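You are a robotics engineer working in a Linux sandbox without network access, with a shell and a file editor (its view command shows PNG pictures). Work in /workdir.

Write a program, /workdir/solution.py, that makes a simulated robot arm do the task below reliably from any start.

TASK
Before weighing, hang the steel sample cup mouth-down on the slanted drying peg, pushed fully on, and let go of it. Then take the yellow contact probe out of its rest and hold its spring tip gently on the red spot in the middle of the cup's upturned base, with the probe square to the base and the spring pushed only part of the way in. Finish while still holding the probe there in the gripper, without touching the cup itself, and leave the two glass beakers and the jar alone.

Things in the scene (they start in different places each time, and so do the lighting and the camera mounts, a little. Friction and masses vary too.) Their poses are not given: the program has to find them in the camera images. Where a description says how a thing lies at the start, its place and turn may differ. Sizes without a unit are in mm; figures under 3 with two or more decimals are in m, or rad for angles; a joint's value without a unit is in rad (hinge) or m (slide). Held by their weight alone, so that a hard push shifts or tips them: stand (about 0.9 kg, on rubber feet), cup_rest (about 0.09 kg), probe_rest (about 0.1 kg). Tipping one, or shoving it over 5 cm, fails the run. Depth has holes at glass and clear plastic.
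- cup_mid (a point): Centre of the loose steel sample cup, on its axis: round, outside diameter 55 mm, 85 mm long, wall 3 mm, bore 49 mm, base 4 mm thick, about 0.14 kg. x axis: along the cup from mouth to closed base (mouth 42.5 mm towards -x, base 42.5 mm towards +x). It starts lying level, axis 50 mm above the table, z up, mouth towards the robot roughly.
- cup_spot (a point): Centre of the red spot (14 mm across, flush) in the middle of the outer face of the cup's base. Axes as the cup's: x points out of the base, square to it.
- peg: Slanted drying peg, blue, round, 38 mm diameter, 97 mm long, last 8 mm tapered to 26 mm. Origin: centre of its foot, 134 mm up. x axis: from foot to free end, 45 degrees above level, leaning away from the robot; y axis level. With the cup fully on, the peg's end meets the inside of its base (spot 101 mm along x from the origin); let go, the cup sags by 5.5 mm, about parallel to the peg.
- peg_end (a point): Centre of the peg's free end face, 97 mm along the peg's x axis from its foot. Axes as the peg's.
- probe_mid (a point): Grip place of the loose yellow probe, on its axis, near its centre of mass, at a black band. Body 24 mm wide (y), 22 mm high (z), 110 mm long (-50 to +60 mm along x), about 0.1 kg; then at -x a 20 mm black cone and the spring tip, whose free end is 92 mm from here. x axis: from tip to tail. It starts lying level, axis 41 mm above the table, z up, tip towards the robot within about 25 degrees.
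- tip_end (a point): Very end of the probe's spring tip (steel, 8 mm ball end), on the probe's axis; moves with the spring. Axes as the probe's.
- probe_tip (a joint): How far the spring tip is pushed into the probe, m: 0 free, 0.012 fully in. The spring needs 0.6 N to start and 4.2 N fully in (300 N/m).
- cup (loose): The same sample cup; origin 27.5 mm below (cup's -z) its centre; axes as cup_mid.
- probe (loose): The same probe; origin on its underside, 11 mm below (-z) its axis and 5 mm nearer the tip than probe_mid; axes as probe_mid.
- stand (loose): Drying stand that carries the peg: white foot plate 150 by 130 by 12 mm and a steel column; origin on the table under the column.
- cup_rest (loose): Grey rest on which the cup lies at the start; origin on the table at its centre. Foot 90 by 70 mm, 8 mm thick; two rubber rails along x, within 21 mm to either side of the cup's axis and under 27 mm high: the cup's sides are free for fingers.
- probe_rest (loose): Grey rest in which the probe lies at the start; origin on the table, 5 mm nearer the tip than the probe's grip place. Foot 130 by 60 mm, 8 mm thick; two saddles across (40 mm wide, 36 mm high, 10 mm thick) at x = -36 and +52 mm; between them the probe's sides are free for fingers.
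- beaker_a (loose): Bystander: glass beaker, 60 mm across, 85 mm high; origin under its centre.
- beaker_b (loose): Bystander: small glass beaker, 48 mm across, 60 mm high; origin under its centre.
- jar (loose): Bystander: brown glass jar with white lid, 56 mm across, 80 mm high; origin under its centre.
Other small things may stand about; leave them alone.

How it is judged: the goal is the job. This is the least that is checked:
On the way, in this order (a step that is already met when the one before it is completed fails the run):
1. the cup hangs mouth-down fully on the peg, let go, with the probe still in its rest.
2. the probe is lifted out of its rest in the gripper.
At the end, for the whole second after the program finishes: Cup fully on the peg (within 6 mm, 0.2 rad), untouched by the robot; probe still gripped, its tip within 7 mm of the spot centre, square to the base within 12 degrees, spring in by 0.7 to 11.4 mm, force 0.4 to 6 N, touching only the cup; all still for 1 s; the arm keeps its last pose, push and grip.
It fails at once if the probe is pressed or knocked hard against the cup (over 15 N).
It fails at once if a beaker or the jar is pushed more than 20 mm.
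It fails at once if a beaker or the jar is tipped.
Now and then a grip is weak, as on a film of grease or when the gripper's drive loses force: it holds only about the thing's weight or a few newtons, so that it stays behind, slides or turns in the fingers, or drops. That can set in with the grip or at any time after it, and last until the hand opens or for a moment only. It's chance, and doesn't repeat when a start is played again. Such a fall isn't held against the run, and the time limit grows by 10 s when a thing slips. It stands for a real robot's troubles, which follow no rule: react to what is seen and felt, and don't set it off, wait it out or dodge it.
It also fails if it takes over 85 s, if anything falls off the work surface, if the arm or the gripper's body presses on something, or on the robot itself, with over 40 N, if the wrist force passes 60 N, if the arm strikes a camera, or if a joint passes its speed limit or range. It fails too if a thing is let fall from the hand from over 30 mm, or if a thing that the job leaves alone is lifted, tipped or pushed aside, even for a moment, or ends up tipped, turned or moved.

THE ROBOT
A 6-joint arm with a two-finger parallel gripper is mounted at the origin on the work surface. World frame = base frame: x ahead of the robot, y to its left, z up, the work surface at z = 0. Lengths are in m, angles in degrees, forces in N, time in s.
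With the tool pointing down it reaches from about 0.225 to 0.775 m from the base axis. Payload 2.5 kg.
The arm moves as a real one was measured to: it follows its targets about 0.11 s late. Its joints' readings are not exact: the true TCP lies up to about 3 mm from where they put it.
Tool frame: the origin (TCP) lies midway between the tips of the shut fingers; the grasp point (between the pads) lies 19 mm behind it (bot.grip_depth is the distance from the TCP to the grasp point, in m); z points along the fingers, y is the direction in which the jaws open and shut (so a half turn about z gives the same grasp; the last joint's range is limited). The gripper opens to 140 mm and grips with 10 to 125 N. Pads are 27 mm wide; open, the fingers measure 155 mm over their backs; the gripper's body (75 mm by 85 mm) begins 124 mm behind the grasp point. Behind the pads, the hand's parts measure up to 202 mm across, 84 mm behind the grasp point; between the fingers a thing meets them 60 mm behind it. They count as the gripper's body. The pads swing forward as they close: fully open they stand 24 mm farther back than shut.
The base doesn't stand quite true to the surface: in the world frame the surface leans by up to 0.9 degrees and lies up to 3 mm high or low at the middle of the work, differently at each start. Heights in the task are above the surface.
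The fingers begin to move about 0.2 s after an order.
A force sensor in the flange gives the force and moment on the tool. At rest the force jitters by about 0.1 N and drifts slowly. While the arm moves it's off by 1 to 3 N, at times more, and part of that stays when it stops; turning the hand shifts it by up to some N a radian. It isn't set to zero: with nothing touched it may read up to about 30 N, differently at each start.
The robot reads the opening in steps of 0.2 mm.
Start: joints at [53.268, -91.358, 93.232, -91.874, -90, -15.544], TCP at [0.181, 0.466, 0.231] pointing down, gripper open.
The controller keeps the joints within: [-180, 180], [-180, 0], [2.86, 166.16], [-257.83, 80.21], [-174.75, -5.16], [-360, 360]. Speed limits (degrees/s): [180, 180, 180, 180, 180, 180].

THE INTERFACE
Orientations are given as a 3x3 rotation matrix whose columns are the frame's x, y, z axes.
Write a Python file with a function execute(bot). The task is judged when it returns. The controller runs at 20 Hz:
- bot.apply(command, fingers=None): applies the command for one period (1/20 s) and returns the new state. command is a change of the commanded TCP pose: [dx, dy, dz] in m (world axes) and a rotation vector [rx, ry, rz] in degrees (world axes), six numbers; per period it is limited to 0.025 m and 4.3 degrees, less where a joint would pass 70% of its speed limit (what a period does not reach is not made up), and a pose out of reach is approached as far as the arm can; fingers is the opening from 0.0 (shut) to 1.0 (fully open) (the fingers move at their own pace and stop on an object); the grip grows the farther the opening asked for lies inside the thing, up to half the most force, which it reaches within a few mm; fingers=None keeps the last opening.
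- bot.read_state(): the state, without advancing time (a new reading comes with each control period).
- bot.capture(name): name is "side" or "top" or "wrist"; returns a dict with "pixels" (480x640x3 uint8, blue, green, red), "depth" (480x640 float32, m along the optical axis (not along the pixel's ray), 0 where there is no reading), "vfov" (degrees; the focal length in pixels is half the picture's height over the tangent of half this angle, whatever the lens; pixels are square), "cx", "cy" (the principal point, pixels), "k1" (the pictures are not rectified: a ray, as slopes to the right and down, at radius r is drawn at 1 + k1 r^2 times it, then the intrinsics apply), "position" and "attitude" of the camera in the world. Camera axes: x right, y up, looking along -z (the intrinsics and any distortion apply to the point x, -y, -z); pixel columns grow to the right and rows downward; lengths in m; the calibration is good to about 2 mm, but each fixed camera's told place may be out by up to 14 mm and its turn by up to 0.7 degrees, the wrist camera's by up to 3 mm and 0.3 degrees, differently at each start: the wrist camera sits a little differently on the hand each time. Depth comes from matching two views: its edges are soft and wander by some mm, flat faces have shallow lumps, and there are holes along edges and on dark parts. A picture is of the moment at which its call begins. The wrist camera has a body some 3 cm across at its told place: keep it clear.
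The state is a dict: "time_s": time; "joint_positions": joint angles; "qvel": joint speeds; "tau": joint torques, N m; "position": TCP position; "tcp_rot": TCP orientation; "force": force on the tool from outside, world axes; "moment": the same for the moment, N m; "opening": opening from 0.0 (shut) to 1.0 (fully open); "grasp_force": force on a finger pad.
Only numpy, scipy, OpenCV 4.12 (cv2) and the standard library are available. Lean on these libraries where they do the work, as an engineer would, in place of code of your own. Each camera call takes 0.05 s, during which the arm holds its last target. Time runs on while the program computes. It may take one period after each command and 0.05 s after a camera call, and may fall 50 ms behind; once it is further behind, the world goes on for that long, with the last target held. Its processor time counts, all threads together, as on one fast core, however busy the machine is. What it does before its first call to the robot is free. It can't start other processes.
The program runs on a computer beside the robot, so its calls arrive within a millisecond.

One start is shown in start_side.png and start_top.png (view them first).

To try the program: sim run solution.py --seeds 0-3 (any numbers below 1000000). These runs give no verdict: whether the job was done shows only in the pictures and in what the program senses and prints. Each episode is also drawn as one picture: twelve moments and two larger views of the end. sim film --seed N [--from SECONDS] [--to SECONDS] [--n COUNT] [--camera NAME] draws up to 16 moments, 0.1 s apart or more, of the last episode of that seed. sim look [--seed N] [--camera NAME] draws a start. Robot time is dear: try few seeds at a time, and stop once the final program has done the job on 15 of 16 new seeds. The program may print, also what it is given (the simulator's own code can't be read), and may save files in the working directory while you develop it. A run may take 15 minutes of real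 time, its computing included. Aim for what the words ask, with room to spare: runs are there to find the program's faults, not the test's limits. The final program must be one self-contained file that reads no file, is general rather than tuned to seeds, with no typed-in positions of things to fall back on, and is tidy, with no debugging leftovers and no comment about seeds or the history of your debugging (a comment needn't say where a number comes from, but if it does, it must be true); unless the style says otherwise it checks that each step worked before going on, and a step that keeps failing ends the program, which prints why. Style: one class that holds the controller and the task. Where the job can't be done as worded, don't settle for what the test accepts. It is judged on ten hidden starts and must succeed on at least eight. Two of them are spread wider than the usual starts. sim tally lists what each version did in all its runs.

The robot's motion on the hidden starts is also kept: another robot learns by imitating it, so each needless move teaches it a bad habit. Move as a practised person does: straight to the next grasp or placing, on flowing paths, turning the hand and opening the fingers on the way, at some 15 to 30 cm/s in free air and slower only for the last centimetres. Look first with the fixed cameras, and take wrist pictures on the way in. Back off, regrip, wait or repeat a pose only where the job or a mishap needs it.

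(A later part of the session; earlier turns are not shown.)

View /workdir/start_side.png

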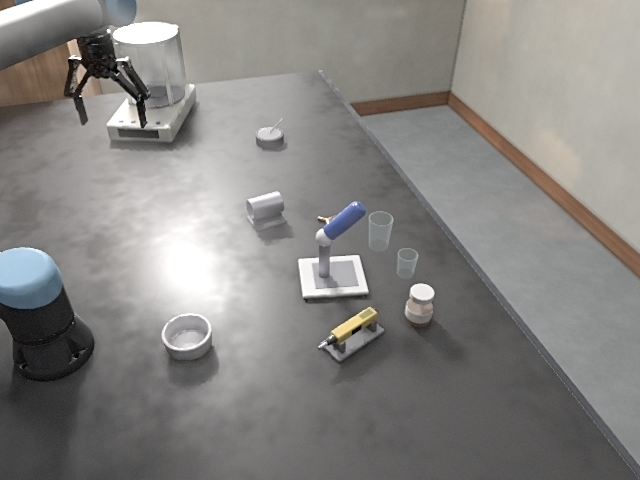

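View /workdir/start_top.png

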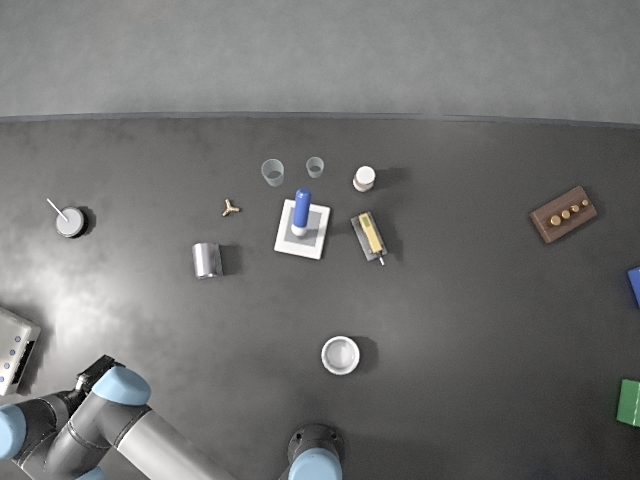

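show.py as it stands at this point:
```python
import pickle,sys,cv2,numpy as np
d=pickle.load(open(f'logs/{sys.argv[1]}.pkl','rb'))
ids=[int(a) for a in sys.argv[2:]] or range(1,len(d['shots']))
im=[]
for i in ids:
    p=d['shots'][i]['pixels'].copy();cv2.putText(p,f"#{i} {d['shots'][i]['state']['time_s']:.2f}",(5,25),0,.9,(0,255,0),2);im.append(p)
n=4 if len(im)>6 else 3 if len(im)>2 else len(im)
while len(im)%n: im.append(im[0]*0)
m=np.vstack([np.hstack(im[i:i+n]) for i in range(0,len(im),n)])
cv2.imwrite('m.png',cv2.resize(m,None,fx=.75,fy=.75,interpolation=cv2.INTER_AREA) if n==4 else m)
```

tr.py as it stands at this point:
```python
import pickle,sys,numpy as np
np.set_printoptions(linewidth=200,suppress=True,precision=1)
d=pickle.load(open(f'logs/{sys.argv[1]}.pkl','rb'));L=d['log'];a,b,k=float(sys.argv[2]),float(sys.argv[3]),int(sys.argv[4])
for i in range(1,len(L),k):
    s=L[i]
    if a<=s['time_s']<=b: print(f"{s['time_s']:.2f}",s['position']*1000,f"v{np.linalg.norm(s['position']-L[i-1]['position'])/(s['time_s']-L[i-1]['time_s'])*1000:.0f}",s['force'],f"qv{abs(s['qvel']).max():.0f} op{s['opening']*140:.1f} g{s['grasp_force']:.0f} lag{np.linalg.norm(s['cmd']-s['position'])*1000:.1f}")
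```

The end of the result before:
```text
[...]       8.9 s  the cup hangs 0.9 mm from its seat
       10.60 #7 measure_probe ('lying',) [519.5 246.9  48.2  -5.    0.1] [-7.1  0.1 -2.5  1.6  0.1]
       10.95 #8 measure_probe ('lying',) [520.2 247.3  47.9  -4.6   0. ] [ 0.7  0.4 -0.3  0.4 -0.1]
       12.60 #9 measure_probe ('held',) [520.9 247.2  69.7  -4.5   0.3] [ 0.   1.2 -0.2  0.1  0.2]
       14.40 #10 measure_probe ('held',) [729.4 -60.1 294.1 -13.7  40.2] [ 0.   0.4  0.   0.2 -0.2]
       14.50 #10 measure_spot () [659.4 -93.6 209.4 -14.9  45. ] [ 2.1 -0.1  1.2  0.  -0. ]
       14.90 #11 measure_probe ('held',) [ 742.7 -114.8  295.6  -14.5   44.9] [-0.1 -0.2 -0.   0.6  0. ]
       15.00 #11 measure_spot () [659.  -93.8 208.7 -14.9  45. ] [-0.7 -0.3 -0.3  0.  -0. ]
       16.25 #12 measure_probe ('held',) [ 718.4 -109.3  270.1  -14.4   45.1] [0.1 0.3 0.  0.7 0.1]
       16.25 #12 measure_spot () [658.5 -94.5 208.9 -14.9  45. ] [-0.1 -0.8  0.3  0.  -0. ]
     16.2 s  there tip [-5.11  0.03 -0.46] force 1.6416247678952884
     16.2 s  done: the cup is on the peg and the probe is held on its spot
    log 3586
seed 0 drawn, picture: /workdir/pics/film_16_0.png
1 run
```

```bash
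cd /workdir; python3 show.py 3586 1 2 3 4 5 6 7 9 10 11 12 14; python3 tr.py 3586 0 7 3; python3 tr.py 3586 7 9 1;python3 tr.py 3586 9 15 3; python3 tr.py 3586 15 17 1
```

View /workdir/m.png

View /workdir/pics/film_16_0.png

```text
0.15 [181.  465.7 231.1] v11 [  4.5  10.2 -15.4] qv3 op139.9 g0 lag0.9
0.30 [185. 458. 230.] v85 [  3.6   9.8 -15.5] qv18 op130.1 g0 lag5.2
0.45 [194.8 439.8 228.1] v164 [  4.   10.3 -15.5] qv41 op92.6 g0 lag9.4
0.60 [209.9 412.1 226. ] v231 [  3.1   9.5 -15.4] qv63 op85.0 g0 lag12.9
0.75 [227.3 380.3 223.8] v243 [  1.8   9.5 -14.7] qv71 op85.0 g0 lag13.2
0.90 [244.6 348.4 221.8] v242 [  1.6   9.6 -15.5] qv75 op85.0 g0 lag13.1
1.05 [261.9 316.8 219.7] v240 [  0.8   9.6 -15.5] qv78 op85.0 g0 lag13.0
1.20 [279.  285.4 217.6] v239 [  0.7  10.2 -15.7] qv80 op85.0 g0 lag13.0
1.35 [296.  254.1 215.3] v238 [ -1.5   9.1 -15.9] qv80 op85.0 g0 lag13.0
1.50 [312.9 222.9 213. ] v237 [ -2.1   9.8 -14.9] qv79 op85.0 g0 lag13.0
1.65 [329.8 191.7 210.6] v237 [ -2.3   9.2 -14.8] qv76 op85.0 g0 lag13.0
1.80 [346.6 160.5 207.9] v237 [ -4.    7.2 -14.8] qv73 op85.0 g0 lag13.0
1.95 [363.4 129.3 205.1] v237 [ -3.4   7.2 -15. ] qv69 op85.0 g0 lag13.1
2.10 [380.1  98.1 202.1] v237 [ -5.6   5.8 -14.1] qv64 op85.0 g0 lag13.1
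2.25 [396.8  66.8 198.7] v238 [ -5.8   5.  -13.5] qv60 op85.0 g0 lag13.1
2.40 [413.4  35.4 195. ] v238 [ -6.2   4.5 -14.7] qv56 op85.0 g0 lag13.1
2.55 [429.9   3.9 190.9] v239 [ -6.4   3.1 -14.1] qv53 op85.0 g0 lag13.2
2.70 [446.4 -27.6 186.3] v240 [ -7.    2.9 -14.9] qv50 op85.0 g0 lag13.2
2.85 [462.7 -59.3 181.2] v241 [ -7.1   0.4 -13.3] qv47 op85.0 g0 lag13.3
3.00 [479.  -91.3 175.2] v243 [ -7.4  -1.  -13.5] qv45 op85.0 g0 lag13.3
3.15 [ 495.1 -123.4  168.2] v245 [ -6.9  -0.3 -14.1] qv43 op85.0 g0 lag13.5
3.30 [ 511.  -155.8  159.8] v249 [ -7.2  -1.6 -14.1] qv40 op85.0 g0 lag13.7
3.50 [ 527.1 -189.9  148.6] v210 [ -6.7  -1.  -13.1] qv32 op85.0 g0 lag12.6
3.65 [ 540.8 -221.5  133.7] v258 [ -7.   -2.7 -13. ] qv26 op85.0 g0 lag14.4
3.85 [ 548.9 -248.2  111.7] v163 [ -6.2  -4.1 -11.9] qv18 op85.0 g0 lag9.4
4.00 [ 545.5 -258.    87.2] v185 [ -7.4  -3.  -13.5] qv26 op85.0 g0 lag10.0
4.15 [ 539.6 -259.8   64.7] v144 [ -6.8  -3.  -13.2] qv20 op85.0 g0 lag7.8
4.30 [ 535.2 -260.3   48.4] v90 [ -6.3  -3.6 -13.9] qv12 op85.0 g0 lag4.2
4.45 [ 532.7 -260.7   39. ] v59 [ -6.3  -3.5 -13.8] qv8 op85.0 g0 lag3.3
4.60 [ 531.5 -260.8   34.5] v19 [ -6.6  -3.4 -13.1] qv2 op85.0 g0 lag0.7
4.75 [ 531.4 -260.8   33.8] v1 [ -6.9  -3.8 -12.5] qv0 op85.0 g0 lag0.0
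4.90 [ 531.5 -261.    34.1] v7 [-9.3 -0.4 -6.8] qv2 op52.8 g62 lag0.3
5.05 [ 531.5 -260.9   34.6] v7 [ -6.9  -3.5 -15.3] qv3 op52.8 g62 lag0.7
5.20 [ 531.2 -260.6   43.1] v87 [ -7.   -4.  -16.4] qv13 op52.8 g62 lag5.7
5.40 [ 535.1 -258.7   70.5] v148 [ -6.9  -3.7 -15.9] qv9 op52.8 g62 lag4.0
5.55 [ 545.1 -251.6   93.5] v218 [ -7.   -2.8 -14.3] qv18 op52.8 g62 lag13.0
5.70 [ 563.4 -239.4  121. ] v236 [ -6.9  -3.2 -16. ] qv21 op52.8 g62 lag13.1
5.85 [ 584.3 -224.9  144.9] v232 [ -7.   -2.6 -17.3] qv24 op52.8 g62 lag12.9
6.00 [ 606.1 -209.5  166.5] v228 [ -6.1  -1.2 -17.8] qv29 op52.8 g62 lag12.8
6.15 [ 628.5 -193.2  186.3] v227 [ -6.9  -1.  -18.3] qv36 op52.8 g62 lag12.7
6.30 [ 651.2 -176.1  204.7] v226 [ -7.9  -1.6 -19.6] qv42 op52.8 g62 lag12.7
6.50 [ 675.  -157.1  222.5] v185 [ -7.5  -1.3 -21.2] qv41 op52.8 g62 lag11.3
6.65 [ 694.4 -138.7  235.6] v188 [ -5.1  -0.4 -21.7] qv38 op52.8 g62 lag10.2
6.85 [ 708.2 -118.6  243.1] v99 [ -4.6   0.3 -21.8] qv11 op52.8 g62 lag2.6
7.00 [ 706.5 -110.4  239. ] v85 [ -5.2   0.5 -22.1] qv17 op52.8 g62 lag5.2
7.00 [ 706.5 -110.4  239. ] v85 [ -5.2   0.5 -22.1] qv17 op52.8 g62 lag5.2
7.05 [ 703.8 -108.   235.8] v96 [ -5.4  -0.4 -21.7] qv17 op52.8 g62 lag4.9
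7.10 [ 700.9 -106.2  232.8] v90 [ -5.5   0.8 -21.7] qv16 op52.8 g62 lag4.3
7.15 [ 698.2 -105.   230. ] v83 [ -5.4  -0.2 -21.4] qv15 op52.8 g62 lag4.2
7.20 [ 695.5 -103.9  227.2] v80 [ -5.    0.7 -22.3] qv15 op52.8 g62 lag4.1
7.25 [ 692.7 -103.   224.4] v80 [ -5.2  -0.5 -23.2] qv15 op52.8 g62 lag4.1
7.30 [ 690.  -102.2  221.6] v80 [ -5.1  -1.  -22.4] qv15 op52.8 g62 lag4.1
7.35 [ 687.3 -101.5  218.8] v80 [ -4.8  -0.2 -21.6] qv15 op52.8 g62 lag4.1
7.40 [ 684.5 -100.7  215.9] v80 [ -5.1  -0.5 -21.6] qv15 op52.8 g62 lag4.1
7.45 [ 681.8 -100.   213.1] v80 [ -4.8  -0.5 -22.5] qv14 op52.8 g62 lag4.1
7.50 [679.1 -99.3 210.3] v80 [ -4.8   0.1 -21.5] qv14 op52.8 g62 lag4.1
7.55 [676.3 -98.5 207.4] v80 [ -4.9   0.4 -21.9] qv14 op52.8 g62 lag4.1
7.60 [673.6 -97.8 204.6] v80 [ -4.8  -0.1 -22.4] qv14 op52.8 g62 lag4.1
7.65 [670.9 -97.1 201.8] v80 [ -5.2  -0.5 -22. ] qv14 op52.8 g62 lag4.1
7.70 [668.1 -96.4 199. ] v80 [ -5.2   0.1 -22.4] qv14 op52.8 g62 lag4.1
7.75 [665.4 -95.6 196.1] v80 [ -5.3  -0.1 -22.1] qv14 op52.8 g62 lag4.1
7.80 [662.7 -94.9 193.3] v80 [ -5.    0.2 -22. ] qv14 op52.8 g62 lag4.1
7.85 [659.9 -94.2 190.5] v80 [ -4.7  -0.3 -21.7] qv14 op52.8 g62 lag4.1
7.90 [657.2 -93.5 187.7] v80 [ -5.1   0.4 -21.8] qv14 op52.8 g62 lag4.1
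7.95 [654.5 -92.7 184.8] v80 [ -5.7  -0.1 -21.8] qv14 op52.8 g62 lag4.1
8.00 [651.7 -92.  182. ] v80 [ -5.8  -0.1 -21.8] qv13 op52.8 g62 lag4.1
8.05 [649.2 -91.3 179.4] v74 [ -5.1   0.7 -22.7] qv11 op52.8 g62 lag3.5
8.10 [647.2 -90.8 177.3] v60 [ -4.9   0.6 -22. ] qv9 op52.8 g62 lag2.5
8.15 [645.5 -90.3 175.6] v48 [ -5.6  -0.1 -22. ] qv8 op52.8 g62 lag2.1
8.20 [644.1 -90.  174.1] v41 [ -5.6  -0.3 -22. ] qv6 op52.8 g62 lag1.9
8.25 [643.  -89.7 173. ] v32 [ -5.9  -0.8 -21.6] qv4 op52.8 g62 lag1.1
8.30 [642.3 -89.5 172.3] v21 [ -5.3  -0.4 -21.8] qv3 op52.8 g62 lag0.8
8.35 [641.7 -89.3 171.6] v17 [ -5.8  -0.9 -21.2] qv3 op52.8 g62 lag0.6
8.40 [641.1 -89.2 171.1] v17 [ -5.7  -0.5 -21.7] qv3 op52.8 g62 lag0.6
8.45 [640.6 -89.  170.5] v16 [ -5.5  -0.1 -21.3] qv3 op52.8 g62 lag0.5
8.50 [640.1 -88.9 170. ] v15 [ -4.8   0.  -21.9] qv3 op52.8 g62 lag0.5
8.55 [639.7 -88.8 169.6] v12 [ -3.   -0.8 -20. ] qv3 op52.8 g62 lag0.7
8.60 [639.5 -88.8 169.6] v3 [ -0.8  -1.5 -19.2] qv2 op52.8 g62 lag1.3
8.65 [639.6 -88.8 169.7] v2 [ -2.1  -1.3 -20.3] qv1 op52.8 g62 lag0.1
8.70 [639.6 -88.8 169.7] v2 [ -3.4  -0.5 -20.5] qv1 op52.8 g62 lag0.1
8.75 [639.7 -88.8 169.7] v1 [ -4.2  -0.3 -20.6] qv0 op52.8 g62 lag0.1
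8.80 [639.7 -88.8 169.7] v1 [ -4.1  -0.4 -20.4] qv0 op52.8 g62 lag0.1
8.85 [639.6 -88.8 169.5] v3 [ -5.3  -0.  -20.5] qv0 op62.7 g0 lag0.1
8.90 [639.6 -88.8 169.6] v1 [ -5.6  -0.1 -20.5] qv0 op75.2 g0 lag0.0
9.00 [639.6 -88.8 169.6] v1 [ -5.4  -0.3 -20.7] qv1 op85.0 g0 lag0.1
9.00 [639.6 -88.8 169.6] v1 [ -5.4  -0.3 -20.7] qv1 op85.0 g0 lag0.1
9.15 [637.  -88.1 173.8] v58 [ -4.6  -0.  -21.2] qv10 op85.0 g0 lag3.9
9.30 [628.5 -85.8 189. ] v147 [ -4.8  -0.7 -22. ] qv23 op54.4 g0 lag8.9
9.45 [615.7 -80.2 212.1] v179 [ -5.9  -1.  -19.9] qv37 op53.9 g0 lag9.6
9.60 [605.1 -62.5 227.6] v186 [ -5.6  -2.2 -18.9] qv59 op53.9 g0 lag10.8
9.75 [597.4 -31.8 233.7] v225 [ -6.9  -1.6 -18.8] qv63 op53.9 g0 lag12.6
9.90 [592.    2.  232.8] v229 [ -7.3   0.1 -18. ] qv57 op53.9 g0 lag12.7
10.05 [587.6  35.9 227.7] v231 [ -7.    0.6 -17. ] qv52 op53.9 g0 lag12.8
10.20 [583.8  69.5 219.6] v233 [ -7.9  -0.5 -16.8] qv47 op53.9 g0 lag12.9
10.35 [580.1 103.  208.9] v236 [ -7.3  -2.  -15.2] qv42 op53.9 g0 lag13.1
10.50 [576.1 136.  195.5] v241 [ -7.1  -1.4 -12.9] qv37 op53.9 g0 lag13.4
10.70 [570.2 175.3 174.4] v207 [ -6.1  -1.5 -12.2] qv18 op53.9 g0 lag5.4
10.85 [563.2 200.5 156.5] v256 [ -6.9  -2.  -12.4] qv21 op53.9 g0 lag15.1
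11.05 [547.6 233.3 120.3] v234 [ -5.8  -1.  -12.1] qv13 op53.9 g0 lag5.9
11.20 [538.3 243.7  94. ] v220 [ -7.5  -0.2 -12.7] qv31 op53.9 g0 lag12.0
11.35 [528.5 246.5  68.5] v161 [ -7.5  -1.1 -11.9] qv24 op53.9 g0 lag8.3
11.50 [520.9 247.3  49.8] v120 [ -7.2  -1.5 -13.2] qv16 op53.9 g0 lag6.1
11.65 [516.5 247.6  38.8] v66 [ -6.6  -1.6 -11.1] qv10 op53.9 g0 lag3.5
11.80 [513.8 247.9  32.2] v33 [ -6.1  -1.4 -12. ] qv4 op53.9 g0 lag1.4
11.95 [513.2 247.9  30.6] v5 [ -5.8  -1.6 -12.4] qv1 op53.9 g0 lag0.1
12.10 [513.2 247.9  30.5] v0 [ -6.1  -1.8 -12.3] qv0 op44.2 g0 lag0.0
12.25 [513.4 248.   30.7] v3 [-5.4 -1.4 -8.5] qv0 op21.7 g62 lag0.3
12.40 [513.  247.9  32.6] v30 [ -7.3  -1.4 -14.3] qv6 op21.7 g62 lag2.4
12.55 [513.2 247.5  45.6] v116 [ -6.9  -0.6 -13.5] qv15 op21.7 g62 lag7.2
12.75 [519.3 240.   72. ] v131 [ -8.4   0.  -14.1] qv9 op21.7 g62 lag9.0
12.90 [533.6 220.9  96.6] v258 [ -7.4  -1.  -14.1] qv14 op21.7 g62 lag14.6
13.05 [552.4 195.9 120.9] v264 [ -6.8  -1.3 -13.8] qv14 op21.7 g62 lag14.6
13.20 [572.2 169.6 142.7] v263 [ -7.5  -1.1 -14.5] qv15 op21.7 g62 lag14.5
13.35 [592.5 142.5 162.9] v262 [ -6.3  -0.8 -15. ] qv15 op21.7 g62 lag14.5
13.50 [612.9 114.8 181.9] v262 [ -7.4   0.  -16. ] qv15 op21.7 g62 lag14.5
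13.65 [633.5  86.6 199.9] v262 [ -8.1  -0.3 -17.5] qv16 op21.7 g62 lag14.5
13.80 [654.1  57.9 217.1] v262 [ -7.5  -1.4 -16.6] qv18 op21.7 g62 lag14.5
13.95 [674.7  28.8 233.5] v262 [ -8.6   0.  -17.3] qv19 op21.7 g62 lag14.5
14.10 [695.1  -1.  249.1] v262 [ -7.3   0.3 -17.3] qv21 op21.7 g62 lag14.5
14.25 [715.2 -31.4 263.6] v262 [ -6.1   0.3 -19.4] qv22 op21.7 g62 lag14.6
14.40 [734.5 -62.9 276.6] v258 [ -5.5  -1.4 -19.8] qv23 op21.7 g62 lag14.3
14.60 [750.  -92.5 285.6] v156 [ -5.7   0.5 -20.1] qv15 op21.7 g62 lag9.2
14.75 [ 755.  -111.2  286.6] v104 [ -5.6  -1.  -20.2] qv12 op21.7 g62 lag5.1
14.90 [ 749.3 -117.8  278.8] v85 [ -6.4  -0.7 -21. ] qv19 op21.7 g62 lag4.2
15.00 [ 745.2 -117.7  274.3] v60 [ -6.5   0.  -21.1] qv9 op21.7 g62 lag1.2
15.05 [ 743.9 -117.4  273. ] v38 [ -5.9  -0.7 -19.5] qv11 op21.7 g62 lag2.3
15.10 [ 742.2 -117.   271.2] v50 [ -5.9   0.6 -19.8] qv12 op21.7 g62 lag2.9
15.15 [ 740.2 -116.5  269.1] v58 [ -6.9   0.  -20.7] qv13 op21.7 g62 lag3.1
15.20 [ 738.2 -116.   266.9] v62 [ -5.8  -0.5 -20. ] qv14 op21.7 g62 lag3.2
15.25 [ 736.1 -115.5  264.7] v63 [ -5.6   0.2 -20.5] qv14 op21.7 g62 lag3.3
15.30 [ 734.  -115.   262.5] v61 [ -5.9  -0.4 -21. ] qv13 op21.7 g62 lag3.2
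15.35 [ 732.2 -114.5  260.6] v52 [ -6.1  -0.3 -21.4] qv10 op21.7 g62 lag2.3
15.40 [ 731.  -114.2  259.3] v37 [ -6.3  -0.1 -21.1] qv7 op21.7 g62 lag1.4
15.45 [ 730.1 -113.9  258.4] v26 [ -5.8   0.5 -20.8] qv5 op21.7 g62 lag1.1
15.50 [ 729.3 -113.7  257.6] v22 [ -6.1  -0.4 -20.6] qv5 op21.7 g62 lag1.0
15.55 [ 728.6 -113.5  256.8] v21 [ -6.2  -0.8 -21.2] qv5 op21.7 g62 lag0.9
15.60 [ 727.9 -113.4  256.1] v19 [ -5.2  -0.8 -19.9] qv4 op21.7 g62 lag1.0
15.65 [ 727.3 -113.2  255.5] v18 [ -4.1  -0.4 -20.2] qv4 op21.7 g62 lag1.1
15.70 [ 726.6 -113.   254.9] v18 [ -4.4   0.4 -19.4] qv4 op21.7 g62 lag1.1
15.75 [ 726.1 -112.9  254.4] v15 [ -3.9   0.  -19.8] qv3 op21.7 g62 lag0.9
15.80 [ 725.7 -112.7  253.9] v12 [ -4.5   0.5 -19.8] qv2 op21.7 g62 lag0.7
15.85 [ 725.4 -112.7  253.6] v9 [ -4.8   0.4 -19.2] qv2 op21.7 g62 lag0.6
15.90 [ 725.1 -112.6  253.4] v7 [ -4.6   0.4 -19.4] qv1 op21.7 g62 lag0.5
15.95 [ 725.  -112.5  253.3] v4 [ -4.5   0.9 -19.3] qv1 op21.7 g62 lag0.4
16.00 [ 724.9 -112.5  253.2] v2 [ -4.3   0.7 -19.2] qv0 op21.7 g62 lag0.3
16.05 [ 724.9 -112.5  253.2] v0 [ -4.8   0.7 -19.3] qv0 op21.7 g62 lag0.2
16.10 [ 724.9 -112.5  253.2] v0 [ -4.1   0.8 -18.9] qv0 op21.7 g62 lag0.2
16.15 [ 724.9 -112.5  253.2] v0 [ -4.6   0.6 -19.3] qv0 op21.7 g62 lag0.2
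16.20 [ 724.9 -112.5  253.2] v0 [ -4.5   0.6 -19.3] qv0 op21.7 g62 lag0.2
16.25 [ 724.9 -112.5  253.2] v0 [ -4.4   0.7 -19.4] qv0 op21.7 g62 lag0.2
```

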